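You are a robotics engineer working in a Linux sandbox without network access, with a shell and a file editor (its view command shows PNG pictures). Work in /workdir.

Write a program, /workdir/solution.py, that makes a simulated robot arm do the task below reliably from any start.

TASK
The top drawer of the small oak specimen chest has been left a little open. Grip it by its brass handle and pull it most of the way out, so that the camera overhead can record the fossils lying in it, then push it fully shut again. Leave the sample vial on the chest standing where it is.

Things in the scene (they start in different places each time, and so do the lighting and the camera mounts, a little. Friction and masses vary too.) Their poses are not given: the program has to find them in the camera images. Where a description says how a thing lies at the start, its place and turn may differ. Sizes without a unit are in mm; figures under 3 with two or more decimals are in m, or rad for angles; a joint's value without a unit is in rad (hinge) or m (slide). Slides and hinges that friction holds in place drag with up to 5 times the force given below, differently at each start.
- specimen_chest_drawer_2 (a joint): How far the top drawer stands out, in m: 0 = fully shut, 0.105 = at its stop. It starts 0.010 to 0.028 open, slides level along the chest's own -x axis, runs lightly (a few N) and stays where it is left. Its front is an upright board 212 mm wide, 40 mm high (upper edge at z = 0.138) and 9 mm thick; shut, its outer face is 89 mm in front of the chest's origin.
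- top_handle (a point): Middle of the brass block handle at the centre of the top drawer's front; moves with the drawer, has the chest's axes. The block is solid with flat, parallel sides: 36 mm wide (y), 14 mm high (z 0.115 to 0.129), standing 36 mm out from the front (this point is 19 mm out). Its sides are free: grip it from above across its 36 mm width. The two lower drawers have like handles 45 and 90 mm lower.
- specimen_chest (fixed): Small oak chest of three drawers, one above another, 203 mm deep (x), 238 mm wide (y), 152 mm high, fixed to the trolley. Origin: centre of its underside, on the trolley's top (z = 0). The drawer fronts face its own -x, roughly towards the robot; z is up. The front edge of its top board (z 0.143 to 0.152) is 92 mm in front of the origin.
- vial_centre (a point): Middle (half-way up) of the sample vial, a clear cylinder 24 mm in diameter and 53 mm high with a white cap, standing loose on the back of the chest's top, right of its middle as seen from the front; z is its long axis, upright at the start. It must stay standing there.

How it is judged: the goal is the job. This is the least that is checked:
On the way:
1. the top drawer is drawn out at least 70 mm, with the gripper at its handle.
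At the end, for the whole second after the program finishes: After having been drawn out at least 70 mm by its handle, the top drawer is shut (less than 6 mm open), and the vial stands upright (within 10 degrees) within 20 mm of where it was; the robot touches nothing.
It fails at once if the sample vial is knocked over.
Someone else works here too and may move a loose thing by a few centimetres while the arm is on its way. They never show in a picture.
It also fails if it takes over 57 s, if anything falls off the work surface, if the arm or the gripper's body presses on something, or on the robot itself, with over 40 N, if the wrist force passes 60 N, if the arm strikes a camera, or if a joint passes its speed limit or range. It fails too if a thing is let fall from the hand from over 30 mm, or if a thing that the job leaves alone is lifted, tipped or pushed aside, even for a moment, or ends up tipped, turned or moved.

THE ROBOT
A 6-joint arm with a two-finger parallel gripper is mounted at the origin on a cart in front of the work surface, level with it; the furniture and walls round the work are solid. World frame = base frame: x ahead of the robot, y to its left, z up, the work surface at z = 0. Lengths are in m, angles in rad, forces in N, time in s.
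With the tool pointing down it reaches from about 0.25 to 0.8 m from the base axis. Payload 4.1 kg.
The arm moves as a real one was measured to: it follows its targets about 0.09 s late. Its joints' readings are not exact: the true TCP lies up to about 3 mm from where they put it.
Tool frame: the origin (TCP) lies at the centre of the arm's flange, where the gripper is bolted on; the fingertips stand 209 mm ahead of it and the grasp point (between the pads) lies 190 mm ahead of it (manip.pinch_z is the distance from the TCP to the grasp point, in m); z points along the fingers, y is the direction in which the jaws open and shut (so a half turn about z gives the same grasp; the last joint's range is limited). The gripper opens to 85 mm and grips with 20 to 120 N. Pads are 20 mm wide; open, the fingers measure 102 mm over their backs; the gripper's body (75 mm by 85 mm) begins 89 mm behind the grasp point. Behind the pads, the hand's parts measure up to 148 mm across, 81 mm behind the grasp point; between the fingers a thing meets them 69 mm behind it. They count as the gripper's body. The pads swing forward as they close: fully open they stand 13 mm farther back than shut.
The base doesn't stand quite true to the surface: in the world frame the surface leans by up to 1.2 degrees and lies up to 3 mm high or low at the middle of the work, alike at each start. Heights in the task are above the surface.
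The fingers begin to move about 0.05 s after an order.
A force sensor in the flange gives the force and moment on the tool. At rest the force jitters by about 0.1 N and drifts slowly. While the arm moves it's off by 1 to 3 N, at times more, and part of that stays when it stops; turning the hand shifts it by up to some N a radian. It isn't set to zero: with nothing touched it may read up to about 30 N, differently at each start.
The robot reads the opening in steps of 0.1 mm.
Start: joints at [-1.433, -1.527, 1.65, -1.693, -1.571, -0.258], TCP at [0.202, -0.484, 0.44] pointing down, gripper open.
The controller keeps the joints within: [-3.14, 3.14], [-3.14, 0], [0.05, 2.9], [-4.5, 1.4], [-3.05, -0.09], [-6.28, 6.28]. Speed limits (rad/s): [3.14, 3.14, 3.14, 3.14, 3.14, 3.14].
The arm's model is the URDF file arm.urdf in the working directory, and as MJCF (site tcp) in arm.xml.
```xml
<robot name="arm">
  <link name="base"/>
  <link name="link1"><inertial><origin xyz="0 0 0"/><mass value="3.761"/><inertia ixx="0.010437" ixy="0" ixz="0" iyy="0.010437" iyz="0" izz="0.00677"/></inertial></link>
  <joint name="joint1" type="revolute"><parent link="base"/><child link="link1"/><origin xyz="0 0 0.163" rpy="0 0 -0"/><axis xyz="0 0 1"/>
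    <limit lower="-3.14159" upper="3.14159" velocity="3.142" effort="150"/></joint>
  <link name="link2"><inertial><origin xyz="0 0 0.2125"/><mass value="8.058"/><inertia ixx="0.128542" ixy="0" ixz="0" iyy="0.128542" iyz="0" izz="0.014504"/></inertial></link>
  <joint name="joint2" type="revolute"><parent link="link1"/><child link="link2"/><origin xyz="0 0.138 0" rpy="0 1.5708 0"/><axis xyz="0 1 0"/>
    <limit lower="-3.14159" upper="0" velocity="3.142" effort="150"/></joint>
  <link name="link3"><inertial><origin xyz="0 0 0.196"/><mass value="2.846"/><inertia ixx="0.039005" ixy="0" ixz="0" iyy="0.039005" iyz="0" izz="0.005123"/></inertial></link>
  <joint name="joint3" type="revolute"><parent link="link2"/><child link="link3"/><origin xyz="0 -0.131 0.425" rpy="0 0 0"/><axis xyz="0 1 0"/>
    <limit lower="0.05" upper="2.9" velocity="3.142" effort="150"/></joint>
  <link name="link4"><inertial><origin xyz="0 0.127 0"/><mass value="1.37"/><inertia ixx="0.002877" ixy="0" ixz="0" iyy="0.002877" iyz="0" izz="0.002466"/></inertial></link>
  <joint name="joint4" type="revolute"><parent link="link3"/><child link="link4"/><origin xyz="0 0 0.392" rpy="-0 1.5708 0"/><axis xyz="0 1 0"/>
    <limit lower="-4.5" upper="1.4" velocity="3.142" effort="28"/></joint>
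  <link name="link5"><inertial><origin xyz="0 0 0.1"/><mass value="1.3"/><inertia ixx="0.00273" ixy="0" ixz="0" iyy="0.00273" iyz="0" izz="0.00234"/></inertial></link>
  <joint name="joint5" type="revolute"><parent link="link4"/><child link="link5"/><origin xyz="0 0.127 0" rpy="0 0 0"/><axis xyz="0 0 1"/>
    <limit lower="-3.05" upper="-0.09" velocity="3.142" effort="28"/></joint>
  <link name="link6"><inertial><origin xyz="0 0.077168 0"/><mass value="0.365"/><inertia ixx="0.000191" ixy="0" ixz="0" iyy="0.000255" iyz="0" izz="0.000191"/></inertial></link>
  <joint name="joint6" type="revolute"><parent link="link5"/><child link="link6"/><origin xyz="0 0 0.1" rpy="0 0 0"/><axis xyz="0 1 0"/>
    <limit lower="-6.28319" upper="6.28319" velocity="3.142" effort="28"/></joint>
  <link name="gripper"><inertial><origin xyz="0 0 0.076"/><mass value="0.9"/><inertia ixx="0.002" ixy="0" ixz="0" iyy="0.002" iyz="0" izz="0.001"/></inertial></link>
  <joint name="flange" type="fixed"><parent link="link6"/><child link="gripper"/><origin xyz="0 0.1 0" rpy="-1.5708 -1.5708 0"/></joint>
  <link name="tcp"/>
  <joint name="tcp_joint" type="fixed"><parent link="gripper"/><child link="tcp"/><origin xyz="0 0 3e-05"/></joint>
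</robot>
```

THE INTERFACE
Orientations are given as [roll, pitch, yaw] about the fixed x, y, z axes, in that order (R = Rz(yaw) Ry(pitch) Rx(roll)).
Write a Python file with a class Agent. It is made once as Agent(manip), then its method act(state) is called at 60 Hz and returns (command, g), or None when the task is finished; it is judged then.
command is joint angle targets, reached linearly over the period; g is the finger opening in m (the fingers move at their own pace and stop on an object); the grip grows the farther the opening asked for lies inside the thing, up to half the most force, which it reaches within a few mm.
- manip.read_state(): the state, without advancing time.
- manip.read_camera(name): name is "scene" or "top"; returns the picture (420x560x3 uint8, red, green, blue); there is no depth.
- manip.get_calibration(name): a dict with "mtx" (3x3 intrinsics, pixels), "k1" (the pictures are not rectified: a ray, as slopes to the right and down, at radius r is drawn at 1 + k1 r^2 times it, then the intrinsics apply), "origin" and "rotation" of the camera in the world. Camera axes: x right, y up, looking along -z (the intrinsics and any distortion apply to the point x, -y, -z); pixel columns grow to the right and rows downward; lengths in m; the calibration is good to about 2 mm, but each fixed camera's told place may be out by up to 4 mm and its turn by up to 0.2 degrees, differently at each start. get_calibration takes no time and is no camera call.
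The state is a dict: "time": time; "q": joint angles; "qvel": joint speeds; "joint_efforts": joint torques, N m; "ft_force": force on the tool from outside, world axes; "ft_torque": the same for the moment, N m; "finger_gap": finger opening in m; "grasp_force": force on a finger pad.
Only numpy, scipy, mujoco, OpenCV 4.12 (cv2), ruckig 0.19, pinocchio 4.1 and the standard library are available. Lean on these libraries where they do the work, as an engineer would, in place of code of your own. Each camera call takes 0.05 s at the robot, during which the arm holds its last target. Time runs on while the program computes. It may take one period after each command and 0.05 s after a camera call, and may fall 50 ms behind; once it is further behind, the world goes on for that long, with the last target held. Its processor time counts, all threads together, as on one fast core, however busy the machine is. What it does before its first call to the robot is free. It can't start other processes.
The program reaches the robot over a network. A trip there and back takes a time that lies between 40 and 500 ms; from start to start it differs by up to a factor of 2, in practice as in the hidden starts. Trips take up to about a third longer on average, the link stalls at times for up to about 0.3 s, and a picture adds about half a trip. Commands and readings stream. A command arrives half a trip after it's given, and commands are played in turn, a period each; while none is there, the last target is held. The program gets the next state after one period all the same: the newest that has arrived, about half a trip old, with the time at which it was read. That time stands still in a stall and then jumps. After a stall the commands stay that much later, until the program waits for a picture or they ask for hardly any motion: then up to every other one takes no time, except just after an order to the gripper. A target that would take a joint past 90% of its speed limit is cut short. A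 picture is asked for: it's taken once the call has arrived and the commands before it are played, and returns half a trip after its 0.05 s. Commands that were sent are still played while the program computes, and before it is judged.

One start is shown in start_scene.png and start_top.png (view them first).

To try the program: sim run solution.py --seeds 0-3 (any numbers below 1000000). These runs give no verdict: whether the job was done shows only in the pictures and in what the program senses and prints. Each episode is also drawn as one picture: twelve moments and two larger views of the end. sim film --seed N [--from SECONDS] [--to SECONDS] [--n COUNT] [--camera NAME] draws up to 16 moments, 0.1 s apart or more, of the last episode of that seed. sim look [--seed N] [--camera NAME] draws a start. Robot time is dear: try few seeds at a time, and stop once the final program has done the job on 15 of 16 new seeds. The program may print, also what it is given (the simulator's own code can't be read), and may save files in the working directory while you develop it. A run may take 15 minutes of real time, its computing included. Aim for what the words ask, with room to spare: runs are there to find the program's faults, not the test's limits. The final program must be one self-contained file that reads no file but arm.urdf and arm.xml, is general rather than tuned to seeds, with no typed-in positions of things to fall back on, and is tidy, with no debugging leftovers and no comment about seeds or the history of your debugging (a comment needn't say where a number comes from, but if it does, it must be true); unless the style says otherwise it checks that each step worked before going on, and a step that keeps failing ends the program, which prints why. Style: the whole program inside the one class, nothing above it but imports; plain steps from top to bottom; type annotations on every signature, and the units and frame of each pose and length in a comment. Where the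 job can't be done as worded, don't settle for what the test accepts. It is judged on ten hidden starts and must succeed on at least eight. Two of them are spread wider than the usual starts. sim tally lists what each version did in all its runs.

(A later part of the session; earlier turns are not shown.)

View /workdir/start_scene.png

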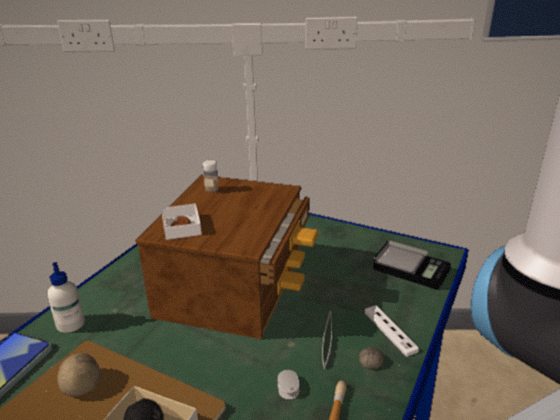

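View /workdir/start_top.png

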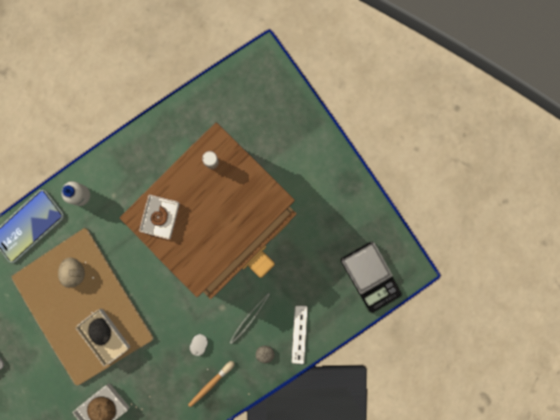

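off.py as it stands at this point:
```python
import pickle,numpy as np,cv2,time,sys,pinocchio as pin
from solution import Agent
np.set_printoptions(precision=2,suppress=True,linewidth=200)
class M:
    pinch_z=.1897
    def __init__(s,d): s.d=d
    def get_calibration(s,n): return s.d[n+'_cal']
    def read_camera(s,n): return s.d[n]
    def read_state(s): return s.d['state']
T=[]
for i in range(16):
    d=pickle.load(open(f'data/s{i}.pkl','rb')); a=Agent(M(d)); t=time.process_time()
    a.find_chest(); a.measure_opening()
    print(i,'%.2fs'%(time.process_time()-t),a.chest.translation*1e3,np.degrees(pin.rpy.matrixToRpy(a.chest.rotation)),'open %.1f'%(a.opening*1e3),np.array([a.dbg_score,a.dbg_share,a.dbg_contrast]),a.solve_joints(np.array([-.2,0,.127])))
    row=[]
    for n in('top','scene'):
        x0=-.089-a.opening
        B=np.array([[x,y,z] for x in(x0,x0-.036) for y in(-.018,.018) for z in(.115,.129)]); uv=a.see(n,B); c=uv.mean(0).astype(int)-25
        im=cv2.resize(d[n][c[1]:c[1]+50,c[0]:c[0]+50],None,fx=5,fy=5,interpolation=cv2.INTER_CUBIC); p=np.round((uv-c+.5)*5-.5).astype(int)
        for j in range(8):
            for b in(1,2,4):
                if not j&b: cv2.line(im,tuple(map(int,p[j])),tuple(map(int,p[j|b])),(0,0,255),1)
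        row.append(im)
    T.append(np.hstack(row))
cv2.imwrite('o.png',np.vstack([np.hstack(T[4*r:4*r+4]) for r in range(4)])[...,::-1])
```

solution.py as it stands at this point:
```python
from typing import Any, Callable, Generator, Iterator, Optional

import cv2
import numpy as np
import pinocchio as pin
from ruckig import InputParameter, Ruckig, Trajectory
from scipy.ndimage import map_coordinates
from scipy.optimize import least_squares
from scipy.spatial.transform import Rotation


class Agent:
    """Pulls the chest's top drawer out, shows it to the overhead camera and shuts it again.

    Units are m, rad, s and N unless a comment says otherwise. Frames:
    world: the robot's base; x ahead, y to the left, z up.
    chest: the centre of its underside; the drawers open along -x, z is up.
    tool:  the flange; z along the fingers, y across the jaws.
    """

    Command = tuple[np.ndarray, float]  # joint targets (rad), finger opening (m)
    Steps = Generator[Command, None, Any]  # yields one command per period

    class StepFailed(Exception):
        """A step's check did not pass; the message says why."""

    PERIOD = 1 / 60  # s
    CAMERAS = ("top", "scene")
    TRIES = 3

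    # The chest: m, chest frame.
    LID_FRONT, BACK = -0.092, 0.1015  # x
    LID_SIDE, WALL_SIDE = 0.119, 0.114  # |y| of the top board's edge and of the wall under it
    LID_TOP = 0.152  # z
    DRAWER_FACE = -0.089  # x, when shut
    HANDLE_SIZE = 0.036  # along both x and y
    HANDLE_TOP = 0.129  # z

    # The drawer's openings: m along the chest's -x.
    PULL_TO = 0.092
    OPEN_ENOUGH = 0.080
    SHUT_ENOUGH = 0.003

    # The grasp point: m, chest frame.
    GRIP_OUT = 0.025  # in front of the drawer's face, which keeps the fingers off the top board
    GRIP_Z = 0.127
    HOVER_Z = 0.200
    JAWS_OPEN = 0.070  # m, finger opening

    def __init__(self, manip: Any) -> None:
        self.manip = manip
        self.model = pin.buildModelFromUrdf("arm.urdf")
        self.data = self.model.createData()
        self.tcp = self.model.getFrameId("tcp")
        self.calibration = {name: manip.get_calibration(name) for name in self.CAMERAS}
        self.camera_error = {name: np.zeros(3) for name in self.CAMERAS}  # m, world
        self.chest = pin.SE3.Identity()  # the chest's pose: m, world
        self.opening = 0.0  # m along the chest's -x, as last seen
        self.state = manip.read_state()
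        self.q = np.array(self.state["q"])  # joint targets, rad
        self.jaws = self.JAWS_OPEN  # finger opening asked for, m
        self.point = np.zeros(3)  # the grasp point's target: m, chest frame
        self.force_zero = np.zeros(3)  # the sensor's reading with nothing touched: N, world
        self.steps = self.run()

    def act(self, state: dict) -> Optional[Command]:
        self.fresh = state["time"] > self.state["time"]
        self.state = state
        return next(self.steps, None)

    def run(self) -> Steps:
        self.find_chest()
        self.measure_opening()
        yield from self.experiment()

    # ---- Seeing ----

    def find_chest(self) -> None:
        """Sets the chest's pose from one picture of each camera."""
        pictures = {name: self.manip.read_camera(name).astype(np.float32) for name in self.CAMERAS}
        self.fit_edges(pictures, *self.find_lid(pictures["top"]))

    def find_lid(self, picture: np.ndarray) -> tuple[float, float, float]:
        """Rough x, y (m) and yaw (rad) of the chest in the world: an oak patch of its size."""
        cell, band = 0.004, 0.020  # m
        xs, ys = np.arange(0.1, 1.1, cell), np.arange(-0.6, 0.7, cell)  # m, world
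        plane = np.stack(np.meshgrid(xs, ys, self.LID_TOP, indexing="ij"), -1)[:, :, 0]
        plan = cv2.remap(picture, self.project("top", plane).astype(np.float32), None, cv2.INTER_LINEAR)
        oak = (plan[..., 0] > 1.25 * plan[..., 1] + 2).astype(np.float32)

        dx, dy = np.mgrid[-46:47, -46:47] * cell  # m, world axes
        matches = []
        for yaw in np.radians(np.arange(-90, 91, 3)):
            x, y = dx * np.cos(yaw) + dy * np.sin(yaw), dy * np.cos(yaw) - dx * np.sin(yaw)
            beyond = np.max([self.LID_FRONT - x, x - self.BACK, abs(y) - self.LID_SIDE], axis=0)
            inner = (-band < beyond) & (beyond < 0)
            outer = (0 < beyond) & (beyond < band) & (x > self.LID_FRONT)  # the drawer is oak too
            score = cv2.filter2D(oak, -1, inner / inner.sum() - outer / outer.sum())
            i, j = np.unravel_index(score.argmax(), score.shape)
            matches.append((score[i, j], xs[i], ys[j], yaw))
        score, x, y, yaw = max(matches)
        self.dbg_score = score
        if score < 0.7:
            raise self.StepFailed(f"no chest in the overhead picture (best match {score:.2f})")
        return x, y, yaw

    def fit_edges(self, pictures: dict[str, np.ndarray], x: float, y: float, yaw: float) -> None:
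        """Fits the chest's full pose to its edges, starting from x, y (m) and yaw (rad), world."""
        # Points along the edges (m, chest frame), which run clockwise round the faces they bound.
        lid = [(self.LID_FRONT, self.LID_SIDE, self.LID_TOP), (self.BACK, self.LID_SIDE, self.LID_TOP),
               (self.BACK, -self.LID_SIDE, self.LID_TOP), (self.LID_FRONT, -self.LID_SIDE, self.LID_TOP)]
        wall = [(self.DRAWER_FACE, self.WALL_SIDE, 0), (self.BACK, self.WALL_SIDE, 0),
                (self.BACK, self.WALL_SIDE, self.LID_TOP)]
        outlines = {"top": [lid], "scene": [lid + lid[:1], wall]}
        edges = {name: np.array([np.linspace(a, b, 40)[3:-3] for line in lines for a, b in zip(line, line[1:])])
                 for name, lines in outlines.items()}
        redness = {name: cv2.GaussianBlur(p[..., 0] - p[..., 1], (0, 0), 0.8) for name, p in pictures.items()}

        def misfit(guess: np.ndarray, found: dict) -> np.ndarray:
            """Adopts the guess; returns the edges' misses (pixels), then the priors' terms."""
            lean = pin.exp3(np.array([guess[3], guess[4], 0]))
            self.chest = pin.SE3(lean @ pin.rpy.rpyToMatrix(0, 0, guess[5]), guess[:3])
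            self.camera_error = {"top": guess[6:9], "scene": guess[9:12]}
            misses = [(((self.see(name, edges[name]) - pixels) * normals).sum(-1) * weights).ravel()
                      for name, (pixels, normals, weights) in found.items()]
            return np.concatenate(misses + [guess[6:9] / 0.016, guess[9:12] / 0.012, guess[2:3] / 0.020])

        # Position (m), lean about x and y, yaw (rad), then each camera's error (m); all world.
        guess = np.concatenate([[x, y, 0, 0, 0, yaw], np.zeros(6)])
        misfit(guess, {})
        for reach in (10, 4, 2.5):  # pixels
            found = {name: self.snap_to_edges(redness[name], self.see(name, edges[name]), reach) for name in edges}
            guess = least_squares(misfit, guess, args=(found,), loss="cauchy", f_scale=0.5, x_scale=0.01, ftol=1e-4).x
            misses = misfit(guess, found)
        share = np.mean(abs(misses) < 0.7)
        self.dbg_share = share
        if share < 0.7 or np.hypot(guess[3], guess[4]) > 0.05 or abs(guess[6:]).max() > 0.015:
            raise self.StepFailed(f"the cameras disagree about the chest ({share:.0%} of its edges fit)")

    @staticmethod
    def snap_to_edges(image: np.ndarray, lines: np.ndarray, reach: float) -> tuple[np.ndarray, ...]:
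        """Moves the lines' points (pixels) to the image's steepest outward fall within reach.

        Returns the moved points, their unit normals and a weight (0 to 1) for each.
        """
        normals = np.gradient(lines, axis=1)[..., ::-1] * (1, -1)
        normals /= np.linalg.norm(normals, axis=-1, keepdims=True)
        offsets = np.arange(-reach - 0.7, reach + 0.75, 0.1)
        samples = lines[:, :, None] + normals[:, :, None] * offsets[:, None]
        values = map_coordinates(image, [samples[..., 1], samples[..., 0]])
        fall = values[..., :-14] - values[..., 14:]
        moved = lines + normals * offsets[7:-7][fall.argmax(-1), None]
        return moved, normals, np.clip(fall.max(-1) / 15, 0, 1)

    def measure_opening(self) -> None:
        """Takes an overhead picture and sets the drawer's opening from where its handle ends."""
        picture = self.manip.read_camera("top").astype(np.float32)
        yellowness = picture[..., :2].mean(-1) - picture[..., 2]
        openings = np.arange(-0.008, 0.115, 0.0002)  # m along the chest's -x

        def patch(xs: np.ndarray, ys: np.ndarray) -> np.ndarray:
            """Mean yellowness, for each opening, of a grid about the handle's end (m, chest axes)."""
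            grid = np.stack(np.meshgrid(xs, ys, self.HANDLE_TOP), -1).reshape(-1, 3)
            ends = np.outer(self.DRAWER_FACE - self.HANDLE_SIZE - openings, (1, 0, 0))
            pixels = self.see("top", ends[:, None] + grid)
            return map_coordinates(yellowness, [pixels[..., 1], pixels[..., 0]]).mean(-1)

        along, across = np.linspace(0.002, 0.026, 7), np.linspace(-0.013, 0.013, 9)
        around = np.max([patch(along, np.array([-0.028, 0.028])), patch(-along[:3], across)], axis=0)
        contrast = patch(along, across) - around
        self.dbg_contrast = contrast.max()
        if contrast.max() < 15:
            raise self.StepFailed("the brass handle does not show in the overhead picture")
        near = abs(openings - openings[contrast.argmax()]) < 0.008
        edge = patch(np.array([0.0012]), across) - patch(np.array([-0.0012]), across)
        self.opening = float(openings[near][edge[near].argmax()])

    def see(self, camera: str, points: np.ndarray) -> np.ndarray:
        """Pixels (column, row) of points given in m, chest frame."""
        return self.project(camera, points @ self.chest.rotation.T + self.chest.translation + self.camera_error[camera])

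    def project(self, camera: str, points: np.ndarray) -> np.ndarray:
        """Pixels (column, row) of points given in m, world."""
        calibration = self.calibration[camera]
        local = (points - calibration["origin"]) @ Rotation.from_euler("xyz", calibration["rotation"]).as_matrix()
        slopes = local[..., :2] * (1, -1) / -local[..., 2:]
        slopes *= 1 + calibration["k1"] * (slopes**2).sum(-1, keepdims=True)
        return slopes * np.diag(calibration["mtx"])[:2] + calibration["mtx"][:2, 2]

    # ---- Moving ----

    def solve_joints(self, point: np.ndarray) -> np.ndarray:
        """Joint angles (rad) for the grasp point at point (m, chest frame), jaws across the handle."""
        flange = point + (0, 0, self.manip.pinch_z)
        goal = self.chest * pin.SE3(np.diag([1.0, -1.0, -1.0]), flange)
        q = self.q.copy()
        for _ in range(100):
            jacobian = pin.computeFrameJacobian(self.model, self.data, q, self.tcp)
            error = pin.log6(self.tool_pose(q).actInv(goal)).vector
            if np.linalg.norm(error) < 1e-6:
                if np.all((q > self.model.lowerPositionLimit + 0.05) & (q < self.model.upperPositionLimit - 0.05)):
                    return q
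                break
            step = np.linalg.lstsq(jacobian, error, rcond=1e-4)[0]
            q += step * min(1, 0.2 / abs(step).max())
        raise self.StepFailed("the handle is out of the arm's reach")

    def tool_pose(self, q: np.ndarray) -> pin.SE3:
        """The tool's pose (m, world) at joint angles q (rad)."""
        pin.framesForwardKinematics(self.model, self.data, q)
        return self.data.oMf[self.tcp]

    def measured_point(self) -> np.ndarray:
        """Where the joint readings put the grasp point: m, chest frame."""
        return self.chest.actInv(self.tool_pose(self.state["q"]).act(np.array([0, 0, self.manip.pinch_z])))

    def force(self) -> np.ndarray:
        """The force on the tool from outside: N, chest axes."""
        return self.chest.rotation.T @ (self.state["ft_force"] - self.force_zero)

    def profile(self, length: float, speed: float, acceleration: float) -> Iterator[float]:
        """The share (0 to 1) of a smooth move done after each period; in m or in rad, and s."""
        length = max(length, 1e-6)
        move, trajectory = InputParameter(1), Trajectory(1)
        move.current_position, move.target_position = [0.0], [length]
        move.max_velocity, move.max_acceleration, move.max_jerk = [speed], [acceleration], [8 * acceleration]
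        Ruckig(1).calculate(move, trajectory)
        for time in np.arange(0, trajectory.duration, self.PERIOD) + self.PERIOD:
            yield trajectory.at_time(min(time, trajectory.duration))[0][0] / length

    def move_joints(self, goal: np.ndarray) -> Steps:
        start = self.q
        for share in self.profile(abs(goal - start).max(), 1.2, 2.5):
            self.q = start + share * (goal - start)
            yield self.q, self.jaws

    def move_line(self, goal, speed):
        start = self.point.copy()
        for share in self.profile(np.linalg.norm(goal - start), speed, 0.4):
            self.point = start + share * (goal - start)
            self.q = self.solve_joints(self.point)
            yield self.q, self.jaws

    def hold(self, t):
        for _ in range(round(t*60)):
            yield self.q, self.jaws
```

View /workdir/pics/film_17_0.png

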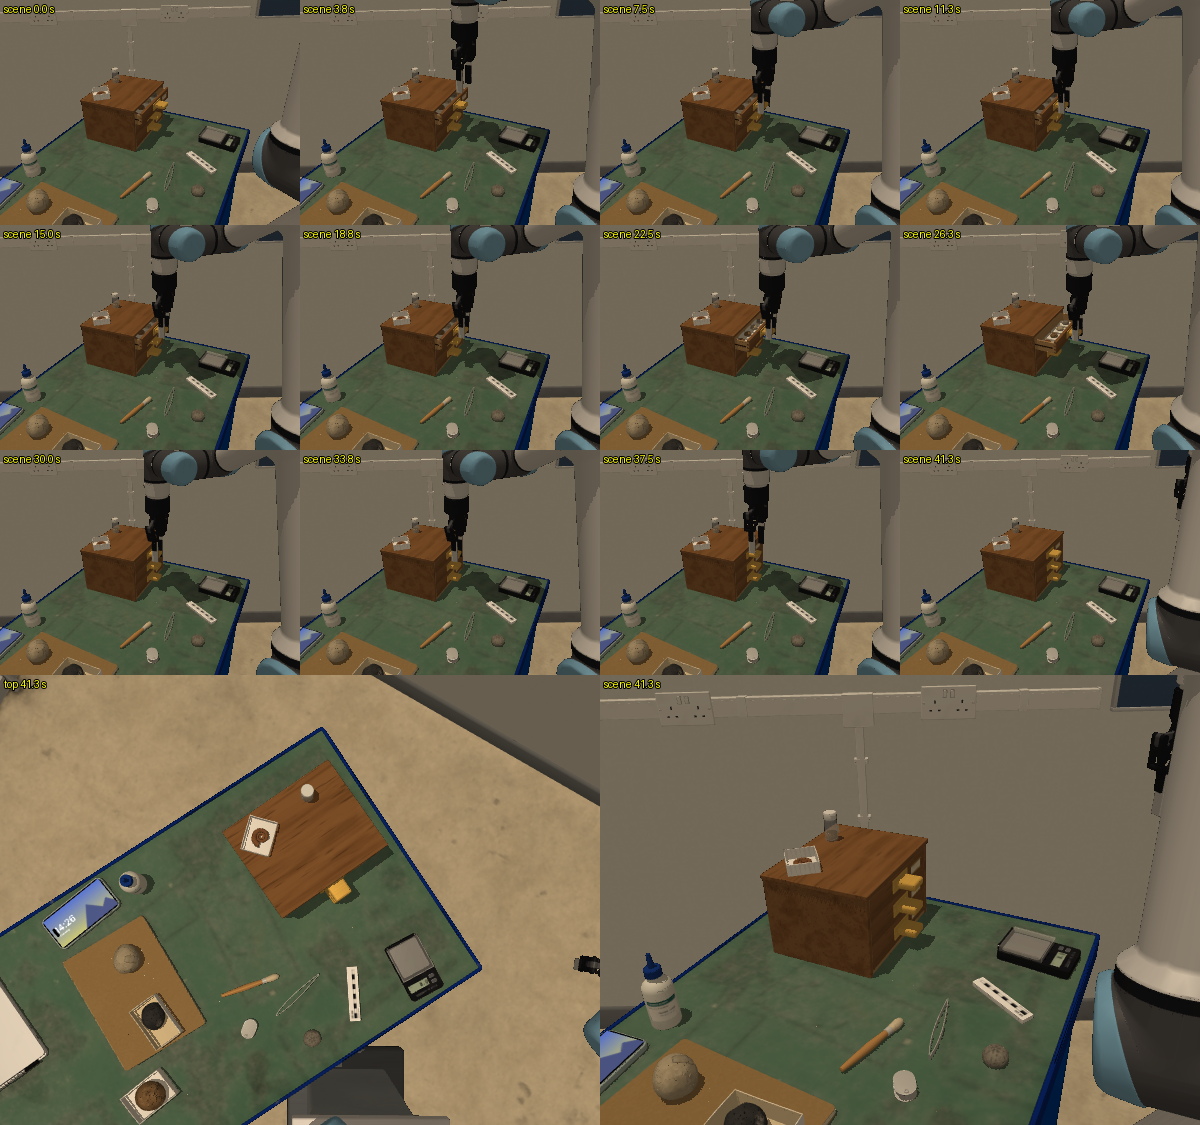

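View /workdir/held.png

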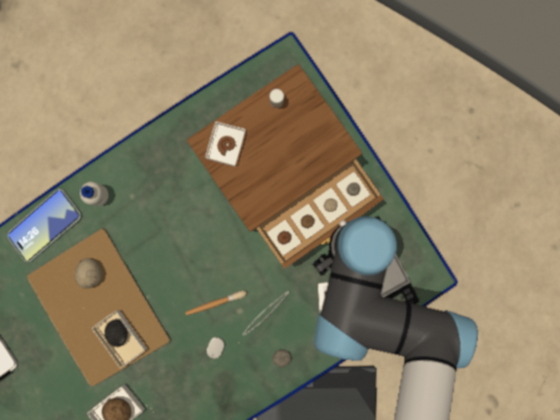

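```bash
cd /workdir; cat > build.py <<'EOF'
import re
s=open('solution.py').read()
s=re.sub(r'        self\.dbg_.*\n','',s)
head=s[:s.index('    # The drawer\'s openings')]
seeing=s[s.index('    def find_lid'):s.index('    # ---- Moving')]
kin=s[s.index('    def solve_joints'):s.index('    def move_joints')]
top='''    CAP_TOP, CAP_RADIUS = 0.205, 0.012  # the vial's white cap: z, radius

    # The drawer's openings: m along the chest's -x.
    PULL_TO = 0.092
    OPEN_ENOUGH = 0.080
    SHUT_ENOUGH = 0.003

    # The grasp point: m, chest frame.
    GRIP_X = DRAWER_FACE - 0.025  # drawer shut; far enough out to keep the fingers off the top board
    GRIP_Z = 0.127
    HOVER_Z = 0.240  # the fingertips are above the vial

    # Finger openings: m.
    JAWS_OPEN = 0.070
    JAWS_GRIP = HANDLE_SIZE - 0.0025

    def __init__(self, manip: Any) -> None:
        self.manip = manip
        self.model = pin.buildModelFromUrdf("arm.urdf")
        self.data = self.model.createData()
        self.tcp = self.model.getFrameId("tcp")
        self.calibration = {name: manip.get_calibration(name) for name in self.CAMERAS}
        self.camera_error = {name: np.zeros(3) for name in self.CAMERAS}  # m, world
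        self.overhead_pictures: list[np.ndarray] = []
        self.chest = pin.SE3.Identity()  # the chest's pose: m, world
        self.opening = 0.0  # m along the chest's -x, as last seen
        self.state = manip.read_state()
        self.home = np.array(self.state["q"])  # joint angles clear of both cameras' views, rad
        self.q = self.home.copy()  # joint targets, rad
        self.jaws = self.JAWS_OPEN  # finger opening asked for, m
        self.point = np.array([0.0, 0.0, self.HOVER_Z])  # the grasp point's target: m, chest frame
        self.side_doubt = 0.007  # how far the handle's middle may be from self.point: m, chest y
        self.force_zero = np.zeros(3)  # the sensor's reading with nothing touched: N, world
        self.steps = self.run()

    def act(self, state: dict) -> Optional[Command]:
        self.state = state
        return next(self.steps, None)

    # ---- The job ----

    def run(self) -> Steps:
        try:
            yield from self.attempt(self.find_chest)
            yield from self.attempt(self.open_drawer)
            yield from self.attempt(self.shut_drawer)
            yield from self.attempt(self.check_vial)
        except self.StepFailed as why:
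            print(f"Stopped: {why}")

    def attempt(self, step: Callable[[], Steps]) -> Steps:
        """Runs a step; after a failure the arm stands clear and tries it afresh."""
        for _ in range(self.TRIES):
            try:
                return (yield from step())
            except self.StepFailed as why:
                print(f"{step.__name__}: {why}")
                yield from self.stand_clear()
        raise self.StepFailed(f"{step.__name__} failed {self.TRIES} times")

    def find_chest(self) -> Steps:
        yield from self.hold(0.1)
        pictures = {name: self.take_picture(name) for name in self.CAMERAS}
        self.fit_edges(pictures, *self.find_lid(pictures["top"]))

    def open_drawer(self) -> Steps:
        """Pulls the drawer out, then takes the hand away so that it hides none of the fossils."""
        self.measure_opening()
        yield from self.grip_handle()
        yield from self.slide_drawer(self.PULL_TO, speed=0.035)
        yield from self.stand_clear()
        self.measure_opening()
        if self.opening < self.OPEN_ENOUGH:
            raise self.StepFailed(f"the drawer came out only {1000 * self.opening:.1f} mm")
        print(f"Fossils recorded from overhead, with the drawer {1000 * self.opening:.1f} mm out.")

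    def shut_drawer(self) -> Steps:
        self.measure_opening()
        if self.opening > self.SHUT_ENOUGH:
            yield from self.grip_handle()
            yield from self.slide_drawer(0.002, speed=0.035)
            yield from self.seat_drawer()
            yield from self.stand_clear()
            self.measure_opening()
        if self.opening > self.SHUT_ENOUGH:
            raise self.StepFailed(f"the drawer is still {1000 * self.opening:.1f} mm open")
        print(f"Drawer shut: the camera reads {1000 * self.opening:.1f} mm.")

    def check_vial(self) -> Steps:
        yield from self.hold(0.1)
        before, after = self.find_cap(self.overhead_pictures[0]), self.find_cap(self.take_picture("top"))
        print(f"The vial stands {1000 * np.linalg.norm(after - before):.0f} mm from where it was first seen.")

    # ---- At the handle ----

    def grip_handle(self) -> Steps:
        """Comes down over the handle and closes slowly, so that the hand centres itself on it."""
        x, y = self.GRIP_X - self.opening, self.point[1]  # m, chest frame
        self.point = np.array([x, y, self.HOVER_Z])
        yield from self.move_joints(self.solve_joints(self.point))
        yield from self.wait_until(self.has_arrived, "the arm did not get above the handle")
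        self.force_zero = self.state["ft_force"].copy()
        for command in self.move_line(np.array([0, 0, self.GRIP_Z - self.HOVER_Z]), speed=0.10):
            self.limit_force(15, "the hand met something on its way down")
            yield command
        self.jaws = self.HANDLE_SIZE + 2 * self.side_doubt
        yield from self.wait_until(self.has_arrived, "the hand did not get down to the handle")
        while self.jaws > self.JAWS_GRIP:
            self.jaws -= 0.008 * self.PERIOD
            yield from self.giving_way(self.hold(self.PERIOD))
        yield from self.giving_way(self.wait_until(self.holds_handle, "the fingers did not close on the handle"))
        yield from self.giving_way(self.hold(0.4))
        self.side_doubt = 0.002

    def slide_drawer(self, opening: float, speed: float) -> Steps:
        """Slides the gripped drawer to an opening (m along the chest's -x) at a speed in m/s."""
        shift = np.array([self.GRIP_X - opening - self.point[0], 0, 0])  # m, chest axes
        slide = chain(self.move_line(shift, speed), self.wait_until(self.has_arrived, "the drawer stuck"))
        for command in self.giving_way(slide):
            self.limit_force(35, "the drawer jammed")
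            yield command
        if not self.holds_handle():
            raise self.StepFailed("the handle slipped out of the fingers")

    def seat_drawer(self) -> Steps:
        """Creeps the last few mm, until the drawer's stop is felt on top of its drag."""
        drag = self.force()[0]
        for command in self.giving_way(self.move_line(np.array([0.005, 0, 0]), speed=0.0015)):
            if self.force()[0] < drag - 4:
                break
            yield command

    def stand_clear(self) -> Steps:
        """Lets go, lifts the hand straight up and swings the arm out of the cameras' views."""
        self.jaws = self.JAWS_OPEN
        yield from self.wait_until(self.has_let_go, "the fingers did not open")
        yield from self.move_line(np.array([0, 0, self.HOVER_Z - self.point[2]]), speed=0.20)
        yield from self.move_joints(self.home)

    def giving_way(self, motion: Iterable[Command]) -> Steps:
        """Runs a motion while the target follows the hand wherever the handle pushes it in y and z.

        Following the measured place, rather than integrating the force, is stable at any delay.
        """
        for _ in motion:
            deflection = self.measured_point() - self.point  # m, chest axes
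            pushed = self.force() * np.sign(deflection) > 1.5
            self.point[1:] += 0.2 * (deflection * pushed)[1:]
            self.q = self.solve_joints(self.point)
            yield self.q, self.jaws

    # ---- Checks ----

    def has_arrived(self) -> bool:
        near = np.linalg.norm(self.measured_point() - self.point) < 0.003
        return bool(near and abs(self.state["qvel"]).max() < 0.01)

    def holds_handle(self) -> bool:
        return self.state["grasp_force"] > 15 and abs(self.state["finger_gap"] - self.HANDLE_SIZE) < 0.004

    def has_let_go(self) -> bool:
        return self.state["finger_gap"] > self.HANDLE_SIZE + 0.010

    def limit_force(self, limit: float, why: str) -> None:
        force = np.linalg.norm(self.force())
        if force > limit:
            raise self.StepFailed(f"{why} ({force:.0f} N)")

    def wait_until(self, condition: Callable[[], bool], why: str) -> Steps:
        for command in self.hold(3.0):
            if condition():
                return
            yield command
        raise self.StepFailed(why)

    # ---- Seeing ----

    def take_picture(self, camera: str) -> np.ndarray:
        picture = self.manip.read_camera(camera).astype(np.float32)
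        if camera == "top":
            self.overhead_pictures.append(picture)
        return picture

'''
seeing=seeing.replace('self.manip.read_camera("top").astype(np.float32)','self.take_picture("top")')
seeing=seeing.replace('    def see(','''    def find_cap(self, picture: np.ndarray) -> np.ndarray:
        """The middle of the vial's cap (m, chest frame): from above, a white disc while it stands."""
        cell = 0.001  # m
        xs, ys = np.arange(-0.11, 0.13, cell), np.arange(-0.14, 0.14, cell)  # m, chest frame
        plane = np.stack(np.meshgrid(xs, ys, self.CAP_TOP, indexing="ij"), -1)[:, :, 0]
        plan = cv2.remap(picture, self.see("top", plane).astype(np.float32), None, cv2.INTER_LINEAR).min(-1)
        white = (plan > 0.7 * np.percentile(plan, 99)).astype(np.float32)
        radius = np.hypot(*np.mgrid[-20:21, -20:21]) * cell / self.CAP_RADIUS  # in cap radii
        disc, ring = radius < 0.9, (1.15 < radius) & (radius < 1.6)
        score = cv2.filter2D(white, -1, disc / disc.sum() - ring / ring.sum())
        if score.max() < 0.75:
            raise self.StepFailed("the vial's cap does not show upright on the chest")
        return plane[np.unravel_index(score.argmax(), score.shape)]

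    def see(''')
moving='''    # ---- Moving ----

    def hold(self, seconds: float) -> Steps:
        for _ in range(round(seconds / self.PERIOD)):
            yield self.q, self.jaws

    def move_joints(self, goal: np.ndarray) -> Steps:
        """Moves straight through joint space to the goal (rad)."""
        turn = goal - self.q
        for share in self.profile(abs(turn).max(), speed=1.3, acceleration=3.0):
            self.q = self.q + share * turn
            yield self.q, self.jaws

    def move_line(self, shift: np.ndarray, speed: float) -> Steps:
        """Moves the grasp point in a straight line by shift (m, chest axes) at a speed in m/s."""
        for share in self.profile(np.linalg.norm(shift), speed, acceleration=4 * speed):
            self.point += share * shift
            self.q = self.solve_joints(self.point)
            yield self.q, self.jaws

    def profile(self, length: float, speed: float, acceleration: float) -> np.ndarray:
        """Each period's share of a smooth move from rest to rest; all in m and s, or in rad and s."""
        length = max(length, 1e-6)
        move, trajectory = InputParameter(1), Trajectory(1)
        move.current_position, move.target_position = [0.0], [length]
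        move.max_velocity, move.max_acceleration, move.max_jerk = [speed], [acceleration], [8 * acceleration]
        Ruckig(1).calculate(move, trajectory)
        times = np.linspace(0, trajectory.duration, int(trajectory.duration / self.PERIOD) + 2)
        return np.diff([trajectory.at_time(time)[0][0] for time in times]) / length

'''
kin=kin[:kin.index('    def profile')].rstrip()+'\n'
head=head.rstrip()+'\n'
head=head.replace('from typing import Any, Callable, Generator, Iterator, Optional','from itertools import chain\nfrom typing import Any, Callable, Generator, Iterable, Optional')
open('solution.py','w').write(head+top+seeing+moving+kin)
EOF
cp solution.py v0.py; python build.py
cat > dbg_tail.py <<'E'

Base=Agent
class Agent(Base):
    pk=np.zeros(3)
    def act(self,s):
        r=Base.act(self,s)
        if self.force_zero.any(): self.pk=np.maximum(self.pk,abs(self.force()))
        if r is None:
            import pickle
            pickle.dump(dict(p=[p.astype(np.uint8) for p in self.overhead_pictures],cal=self.calibration,chest=self.chest.homogeneous,err=self.camera_error),open('data/r_%d_%d.pkl'%tuple(self.chest.translation[:2]*1e3),'wb'))
        return r
def wrap(n):
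    def f(self,*a,**k):
        self.pk=np.zeros(3)
        yield from getattr(Base,n)(self,*a,**k)
        np.set_printoptions(precision=1,suppress=True)
        print(' ',n,'t%.1f'%self.state['time'],'cmd',self.point*1e3,'meas',self.measured_point()*1e3,'F',self.force(),'pk',self.pk,'gf %.0f'%self.state['grasp_force'])
    setattr(Agent,n,f)
for n in('grip_handle','slide_drawer','seat_drawer','stand_clear'): wrap(n)
E
cat solution.py dbg_tail.py > dbg.py; sim run dbg.py --seeds 2-5
```

```text
seed 2: ran (35.22 s, 0.22 s of it while the program computed)
  peaks (forces smoothed over 0.04 s; joint_speed as a share of its limit): {'wrist_N': 15.62, 'joint_speed': 0.41}
  printed:
      grip_handle t9.3 cmd [-134.    -2.4  127.9] meas [-133.7   -2.4  127.9] F [-0.7 -7.5  3.3] pk [ 2.5 15.9  5.4] gf 37
      slide_drawer t12.2 cmd [-206.    -2.6  127.9] meas [-205.7   -2.7  128. ] F [ 0.4  1.4 -0.7] pk [1.5 7.5 3.3] gf 37
      stand_clear t15.4 cmd [-206.    -2.6  240. ] meas [-509.6 -479.6  258. ] F [-1.  -3.2  0.9] pk [5.3 8.9 9.4] gf 0
    Fossils recorded from overhead, with the drawer 92.0 mm out.
      grip_handle t22.5 cmd [-206.    -2.5  127.3] meas [-205.7   -2.5  127.4] F [-0.9  1.7  6.7] pk [4.4 3.8 6.8] gf 37
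      slide_drawer t26.0 cmd [-116.    -2.6  127.4] meas [-116.1   -2.7  127.4] F [-0.9 -1.4  1.2] pk [2.3 2.1 6.7] gf 37
      seat_drawer t28.9 cmd [-112.    -2.7  127.4] meas [-112.9   -2.7  127.4] F [-5.  -1.1  4.2] pk [4.9 1.6 4.2] gf 37
      stand_clear t32.2 cmd [-112.    -2.7  240. ] meas [-379.7 -446.7  252.1] F [ 0.9 -1.2 -0. ] pk [13.   3.5  9.2] gf 0
    Drawer shut: the camera reads -0.0 mm.
    The vial stands 0 mm from where it was first seen.
seed 3: ran (33.91 s, 0.23 s of it while the program computed)
  peaks (forces smoothed over 0.04 s; joint_speed as a share of its limit): {'wrist_N': 16.6, 'joint_speed': 0.41}
  printed:
      grip_handle t8.8 cmd [-125.6    0.5  127.4] meas [-125.4    0.5  127.4] F [-2.   6.6 10.5] pk [ 2.7  7.5 11.4] gf 36
      slide_drawer t12.1 cmd [-206.     0.8  127.5] meas [-205.6    0.9  127.6] F [2.3 0.  0.9] pk [ 3.1  6.6 10.5] gf 36
      stand_clear t14.9 cmd [-206.     0.8  240. ] meas [-360.7 -226.3  254. ] F [ 0.5 -0.7  0.6] pk [3.8 4.3 9. ] gf 0
    Fossils recorded from overhead, with the drawer 91.8 mm out.
      grip_handle t22.0 cmd [-205.8    0.9  127.3] meas [-205.7    0.8  127.3] F [-3.3  3.8  8.9] pk [3.7 4.1 9.9] gf 36
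      slide_drawer t25.4 cmd [-116.     0.7  127.3] meas [-116.3    0.6  127.3] F [-3.  -0.1  1.1] pk [3.8 3.8 9. ] gf 36
      seat_drawer t27.9 cmd [-112.5    0.7  127.3] meas [-113.7    0.6  127.3] F [-7.1  0.2  3. ] pk [6.7 0.5 2.8] gf 36
      stand_clear t31.0 cmd [-112.5    0.7  240. ] meas [-427.  -297.   253.2] F [ 0.5 -1.3 -0.1] pk [15.   4.   8.3] gf 0
    Drawer shut: the camera reads -0.0 mm.
    The vial stands 0 mm from where it was first seen.
seed 4: ran (33.67 s, 0.23 s of it while the program computed)
  peaks (forces smoothed over 0.04 s; joint_speed as a share of its limit): {'wrist_N': 13.89, 'joint_speed': 0.41}
  printed:
      grip_handle t9.1 cmd [-135.2   -2.2  127.8] meas [-134.9   -2.2  127.9] F [ 0.9 -5.6  3.1] pk [ 1.2 12.9  5.1] gf 36
      slide_drawer t12.0 cmd [-206.    -2.4  127.7] meas [-205.8   -2.4  127.8] F [ 1.8  0.5 -1.2] pk [2.5 5.6 3.1] gf 36
      stand_clear t15.2 cmd [-206.    -2.4  240. ] meas [-518.4 -472.6  256.3] F [-3.   0.8 -2. ] pk [3.8 3.4 9.8] gf 0
    Fossils recorded from overhead, with the drawer 92.2 mm out.
      grip_handle t22.2 cmd [-206.2   -2.4  127.3] meas [-206.    -2.3  127.3] F [-0.5  1.3  5.7] pk [6.  2.6 6.4] gf 37
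      slide_drawer t25.6 cmd [-116.    -2.4  127.6] meas [-116.1   -2.4  127.6] F [-0.9  0.3  1.7] pk [1.9 1.4 5.7] gf 37
      seat_drawer t27.6 cmd [-113.2   -2.4  127.6] meas [-114.2   -2.4  127.6] F [-4.9  0.9  4. ] pk [4.7 0.9 4. ] gf 37
      stand_clear t30.8 cmd [-113.2   -2.4  240. ] meas [-442.4 -462.5  254.8] F [-2.5 -0.1  1.6] pk [12.4  2.6  8.2] gf 0
    Drawer shut: the camera reads 1.2 mm.
    The vial stands 0 mm from where it was first seen.
seed 5: ran (31.37 s, 0.23 s of it while the program computed)
  peaks (forces smoothed over 0.04 s; joint_speed as a share of its limit): {'wrist_N': 14.01, 'joint_speed': 0.41}
  printed:
      grip_handle t8.0 cmd [-124.4   -2.   127.8] meas [-124.2   -2.1  127.8] F [-0.3 -1.3  2.8] pk [ 2.8 11.   7. ] gf 36
      slide_drawer t11.1 cmd [-206.    -2.   127.8] meas [-205.7   -2.   127.8] F [ 3.   1.3 -0.5] pk [3.6 2.2 2.8] gf 36
      stand_clear t14.0 cmd [-206.   -2.  240.] meas [-469.3 -545.6  258.1] F [0.5 1.4 0.4] pk [4.7 4.2 9.4] gf 0
    Fossils recorded from overhead, with the drawer 92.0 mm out.
      grip_handle t20.1 cmd [-206.    -1.9  127.4] meas [-205.9   -1.9  127.4] F [0.3 0.9 3.4] pk [6.3 4.9 7.3] gf 36
      slide_drawer t23.3 cmd [-116.    -1.9  127.4] meas [-116.2   -2.   127.4] F [-2.1 -0.3  1.2] pk [2.6 1.2 3.4] gf 36
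      seat_drawer t25.9 cmd [-112.3   -1.9  127.4] meas [-113.2   -2.   127.4] F [-6.9 -1.   4. ] pk [5.9 1.2 3.4] gf 36
      stand_clear t28.9 cmd [-112.3   -1.9  240. ] meas [-411.3 -529.8  256. ] F [ 1.4 -0.1 -1.5] pk [11.5  3.8  9. ] gf 0
    Drawer shut: the camera reads 0.8 mm.
    The vial stands 0 mm from where it was first seen.
seed 2 drawn, picture: /workdir/pics/film_21_2.png
seed 3 drawn, picture: /workdir/pics/film_21_3.png
seed 4 drawn, picture: /workdir/pics/film_21_4.png
seed 5 drawn, picture: /workdir/pics/film_21_5.png
4 run
```

```bash
cd /workdir; cat > rev.py <<'E'
import pickle,glob,numpy as np,cv2,pinocchio as pin,os
src=open('solution.py').read()
src=src.replace("        if contrast.max() < 15:","        far=abs(openings-openings[contrast.argmax()])>.03; print('  contrast %.0f/%.0f'%(contrast.max(),contrast[far].max()),end='')\n        if contrast.max() < 15:").replace("        if score.max() < 0.75:","        print(' cap %.2f'%score.max(),end='')\n        if score.max() < 0.75:")
exec(src); T=[]
for f in sorted(glob.glob('data/r_*.pkl'),key=os.path.getmtime):
    d=pickle.load(open(f,'rb')); a=Agent.__new__(Agent); a.calibration=d['cal']; a.chest=pin.SE3(d['chest']); a.camera_error=d['err']; col=[]
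    for p in (d['p'][1],d['p'][2],d['p'][-1]):
        a.take_picture=lambda n:p.astype(np.float32); a.measure_opening(); print(' %.1f'%(a.opening*1e3),end=''); print(np.round(a.find_cap(p.astype(np.float32))[:2]*1e3),end='')
        G=np.stack(np.meshgrid(np.arange(.12,-.24,-.0008),np.arange(.15,-.15,-.0008),.129,indexing='ij'),-1)[:,:,0]
        col.append(cv2.remap(p,a.see('top',G).astype(np.float32),None,cv2.INTER_CUBIC))
    print(); T.append(np.vstack(col))
cv2.imwrite('o.png',np.hstack(T[-6:])[...,::-1])
E
python rev.py
```

View /workdir/o.png

View /workdir/pics/film_21_3.png

```text
  contrast 73/1 10.4 cap 1.00[ 45. -62.]  contrast 76/9 92.0 cap 1.00[ 45. -62.]  contrast 70/1 1.0 cap 1.00[ 45. -62.]
  contrast 80/1 21.2 cap 1.00[ 45. -34.]  contrast 78/10 92.2 cap 1.00[ 45. -34.]  contrast 78/1 1.2 cap 1.00[ 45. -34.]
  contrast 85/3 11.6 cap 0.98[ 47. -56.]  contrast 83/6 91.8 cap 0.98[ 47. -56.]  contrast 85/3 -0.0 cap 0.98[ 47. -56.]
  contrast 89/1 20.0 cap 1.00[ 60. -77.]  contrast 89/4 92.0 cap 1.00[ 60. -77.]  contrast 91/1 -0.0 cap 1.00[ 60. -77.]
```

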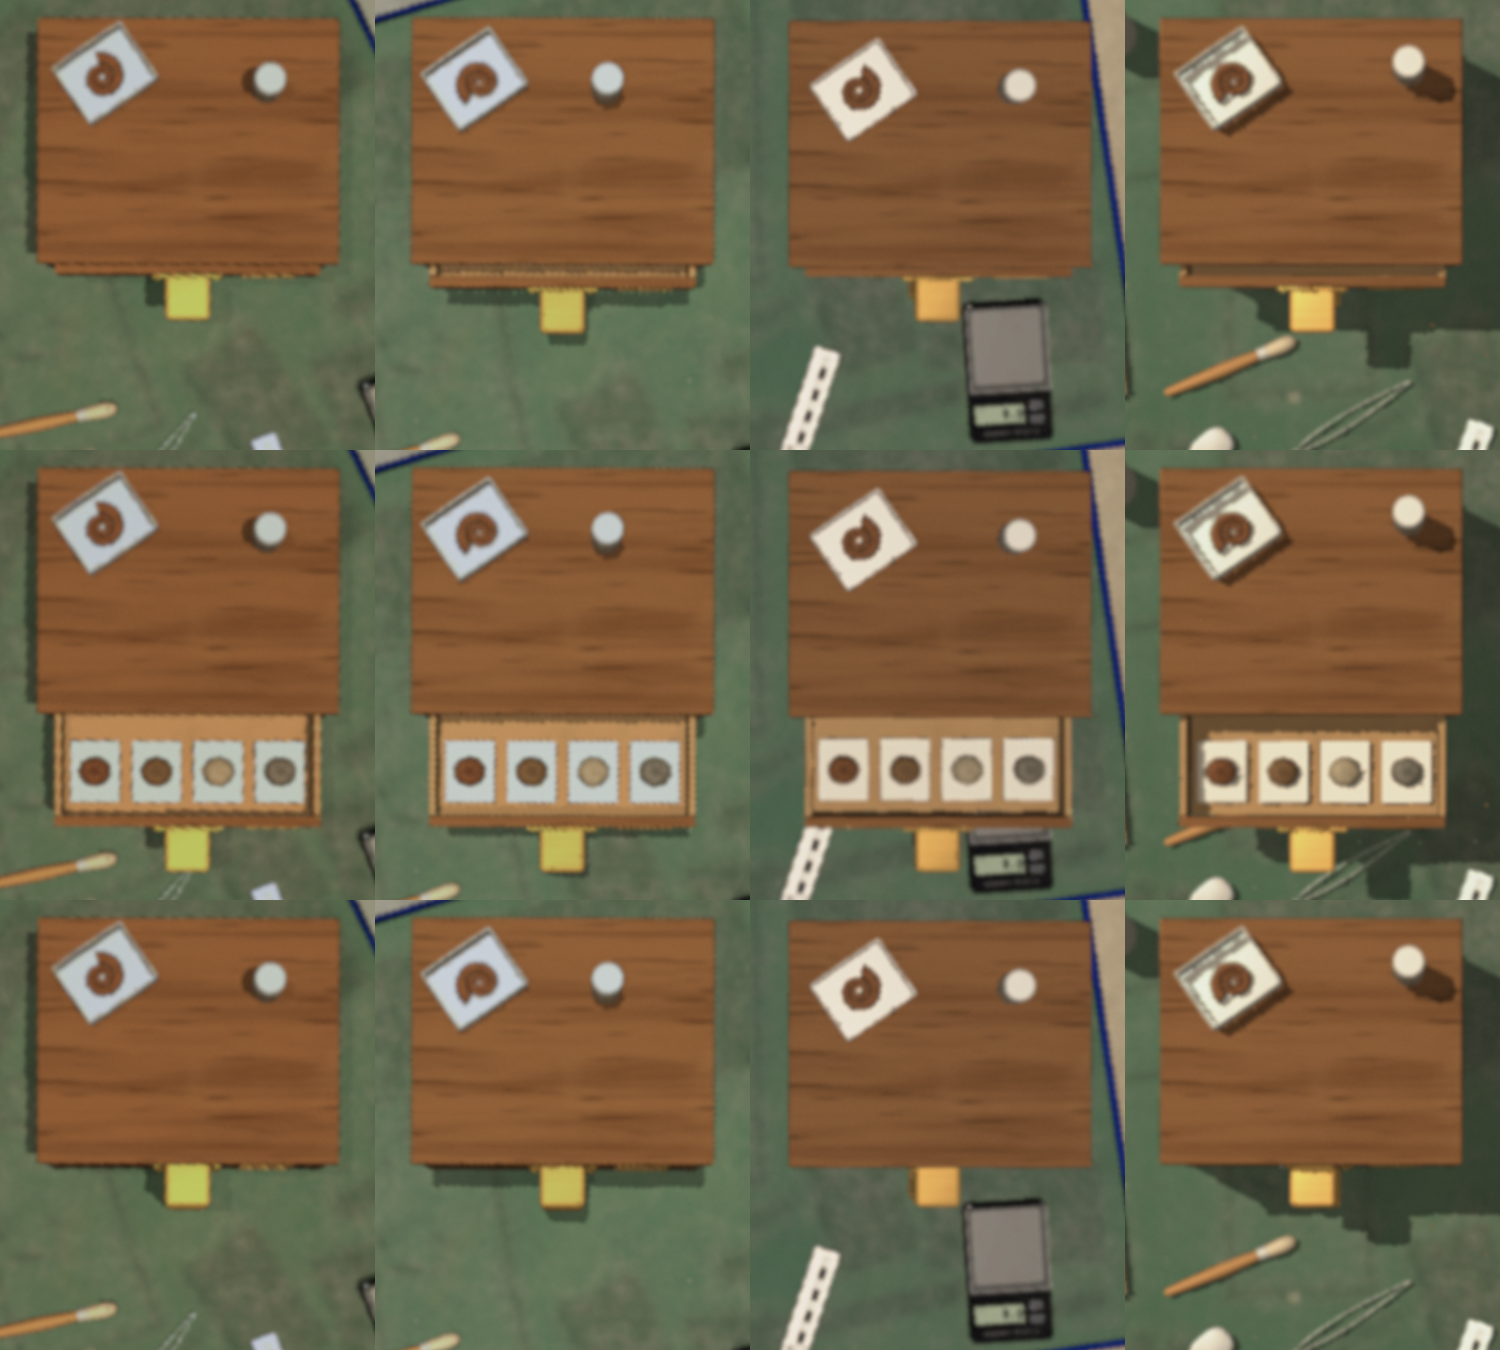

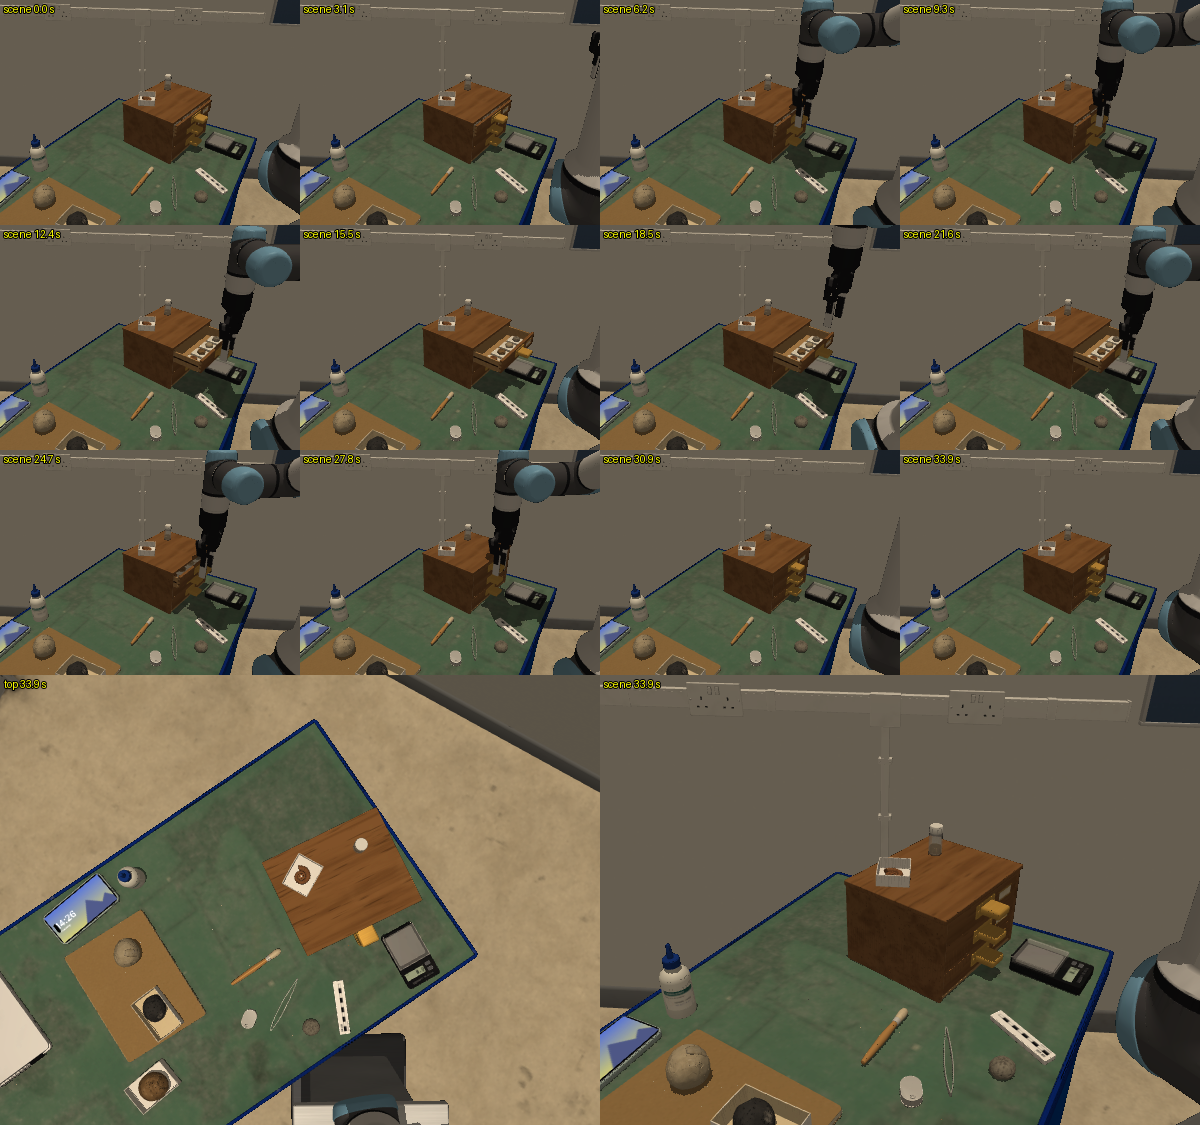

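```bash
cd /workdir; cat > ed.py <<'EOF'
s=open('solution.py').read()
def R(a,b):
    global s
    assert s.count(a)==1,a
    s=s.replace(a,b)
R('''        yield from self.move_line(np.array([0, 0, self.HOVER_Z - self.point[2]]), speed=0.20)
''','''        rise = self.HOVER_Z - self.point[2]  # m along the chest's z
        if rise > 0.001:
            yield from self.move_line(np.array([0, 0, rise]), speed=0.20)
''')
R('''    TRIES = 3
''','''    TRIES = 3
    LAST_RETRY = 40.0  # s; a step begun afresh after this would not end in time
''')
R('''                yield from self.stand_clear()
        raise self.StepFailed(f"{step''','''                yield from self.stand_clear()
            if self.state["time"] > self.LAST_RETRY:
                raise self.StepFailed(f"{step.__name__} failed, with no time left to try again")
        raise self.StepFailed(f"{step''')
R('''        drag = self.force()[0]
        for command in self.giving_way(self.move_line(np.array([0.005, 0, 0]), speed=0.0015)):
            if self.force()[0] < drag - 4:
                break
            yield command
''','''        drag = self.force()[0]  # N along the chest's x
        creep = chain(self.move_line(np.array([0.005, 0, 0]), speed=0.0015), self.hold(0.6))
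        for command in self.giving_way(creep):
            if self.force()[0] < drag - 4:
                return
            yield command
        raise self.StepFailed("the drawer's stop was not felt")
''')
R('''        oak = (plan[..., 0] > 1.25 * plan[..., 1] + 2).astype(np.float32)
''','''        oak = np.clip((plan[..., 0] / (plan[..., 1] + 2) - 1.2) / 0.2, 0, 1)  # by its ratio of red to green
''')
R("if score < 0.7:","if score < 0.55:")
R('''        offsets = np.arange(-reach - 0.7, reach + 0.75, 0.1)
''','''        offsets = np.arange(-reach - 0.7, reach + 0.75, 0.1)  # pixels, outward
''')
R("values[..., 14:]\n","values[..., 14:]  # over 1.4 pixels\n")
R('''    def find_chest(self) -> Steps:
''','''    def find_chest(self) -> Steps:
        """Sets the chest's pose from one picture of each camera."""
''')
R('''    def shut_drawer(self) -> Steps:
''','''    def shut_drawer(self) -> Steps:
        """Pushes the drawer in by its handle until it meets its stop, then looks that it is shut."""
''')
R('''    def check_vial(self) -> Steps:
''','''    def check_vial(self) -> Steps:
        """Looks that the vial still stands, and says how far it is from its first place."""
''')
R("pin.rpy.rpyToMatrix(0, 0, guess[5])","pin.rpy.rpyToMatrix(0.0, 0.0, guess[5])")
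open('solution.py','w').write(s)
EOF
python ed.py
cat > off2.py <<'E'
exec(open('off.py').read().split('T=[]')[0])
for i in range(16):
    d=pickle.load(open(f'data/s{i}.pkl','rb')); a=Agent(M(d)); list(a.find_chest()); a.measure_opening()
    print(i,a.chest.translation*1e3,'%.1f'%(a.opening*1e3),a.find_cap(a.overhead_pictures[0])*1e3,end=' ')
    P={n:a.take_picture(n) for n in a.CAMERAS}; x,y,w=a.find_lid(P['top']); ref=a.chest.translation.copy()
    a.fit_edges(P,x+.005,y-.005,w+.04); print('perturbed',np.linalg.norm(a.chest.translation-ref).round(4),end=' ')
    try: a.fit_edges(P,x,y,w-np.pi/2); print('ACCEPTED WRONG')
    except a.StepFailed as e: print(e)
E
python off2.py
cat solution.py > fault.py; cat >> fault.py <<'E'

Base=Agent
class Agent(Base):
    n=0;m=0
    def find_lid(self,p):
        self.n+=1
        return Base.find_lid(self,p*(self.n>1))
    def seat_drawer(self):
        yield from Base.seat_drawer(self)
    def fit_edges(self,*a):
        Base.fit_edges(self,*a)
        e=self.chest.rotation@np.array([.004,.004,0]); self.chest.translation=self.chest.translation+e
        self.camera_error={k:v-e for k,v in self.camera_error.items()}
    def slide_drawer(self,o,speed):
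        self.m+=1
        yield from Base.slide_drawer(self,.015 if self.m==2 else o,speed)
E
sim run fault.py --seeds 2
```

```text
0 [691.88 133.49   2.42] 24.8 [ 67. -47. 205.] perturbed 0.0001 the cameras disagree about the chest (85% of its edges fit)
1 [664.53 184.61   1.76] 15.0 [ 47. -32. 205.] perturbed 0.0 the cameras disagree about the chest (89% of its edges fit)
2 [595.57 268.59   0.88] 20.0 [ 60. -77. 205.] perturbed 0.0 the cameras disagree about the chest (93% of its edges fit)
3 [597.26  57.02   2.06] 11.6 [ 47. -56. 205.] perturbed 0.0 the cameras disagree about the chest (97% of its edges fit)
4 [683.71 185.88   2.02] 21.2 [ 45. -34. 205.] perturbed 0.0 the cameras disagree about the chest (81% of its edges fit)
5 [661.61 149.65   3.14] 10.4 [ 45. -62. 205.] perturbed 0.0 the cameras disagree about the chest (92% of its edges fit)
6 [679.7  124.61   4.92] 27.6 [ 55. -43. 205.] perturbed 0.0 the cameras disagree about the chest (98% of its edges fit)
7 [664.69 228.98   2.38] 15.4 [ 65. -89. 205.] perturbed 0.0001 the cameras disagree about the chest (95% of its edges fit)
8 [618.93 266.64   4.62] 25.0 [ 46. -60. 205.] perturbed 0.0 the cameras disagree about the chest (94% of its edges fit)
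9 [649.42 188.94   3.49] 22.4 [ 67. -30. 205.] perturbed 0.0 the cameras disagree about the chest (95% of its edges fit)
10 [603.85  95.97   2.26] 19.4 [ 35. -42. 205.] perturbed 0.0 the cameras disagree about the chest (88% of its edges fit)
11 [649.26 120.73   0.55] 12.2 [ 67. -85. 205.] perturbed 0.0001 the cameras disagree about the chest (91% of its edges fit)
12 [700.02 134.86   4.39] 16.0 [ 39. -43. 205.] perturbed 0.0 the cameras disagree about the chest (91% of its edges fit)
13 [612.68 236.65   3.81] 11.0 [ 68. -47. 205.] perturbed 0.0 the cameras disagree about the chest (89% of its edges fit)
14 [599.26 250.38   2.26] 22.2 [ 52. -37. 205.] perturbed 0.0 the cameras disagree about the chest (96% of its edges fit)
15 [632.63 239.67   2.39] 19.8 [ 37. -39. 205.] perturbed 0.0 the cameras disagree about the chest (92% of its edges fit)
seed 2: ran (51.76 s, 0.36 s of it while the program computed)
  peaks (forces smoothed over 0.04 s; joint_speed as a share of its limit): {'wrist_N': 19.52, 'joint_speed': 0.41}
  printed:
    find_chest: no chest in the overhead picture (best match 0.00)
    Fossils recorded from overhead, with the drawer 92.0 mm out.
    shut_drawer: the drawer's stop was not felt
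    Drawer shut: the camera reads -0.0 mm.
    The vial stands 0 mm from where it was first seen.
seed 2 drawn, picture: /workdir/pics/film_22_2.png
1 run
```

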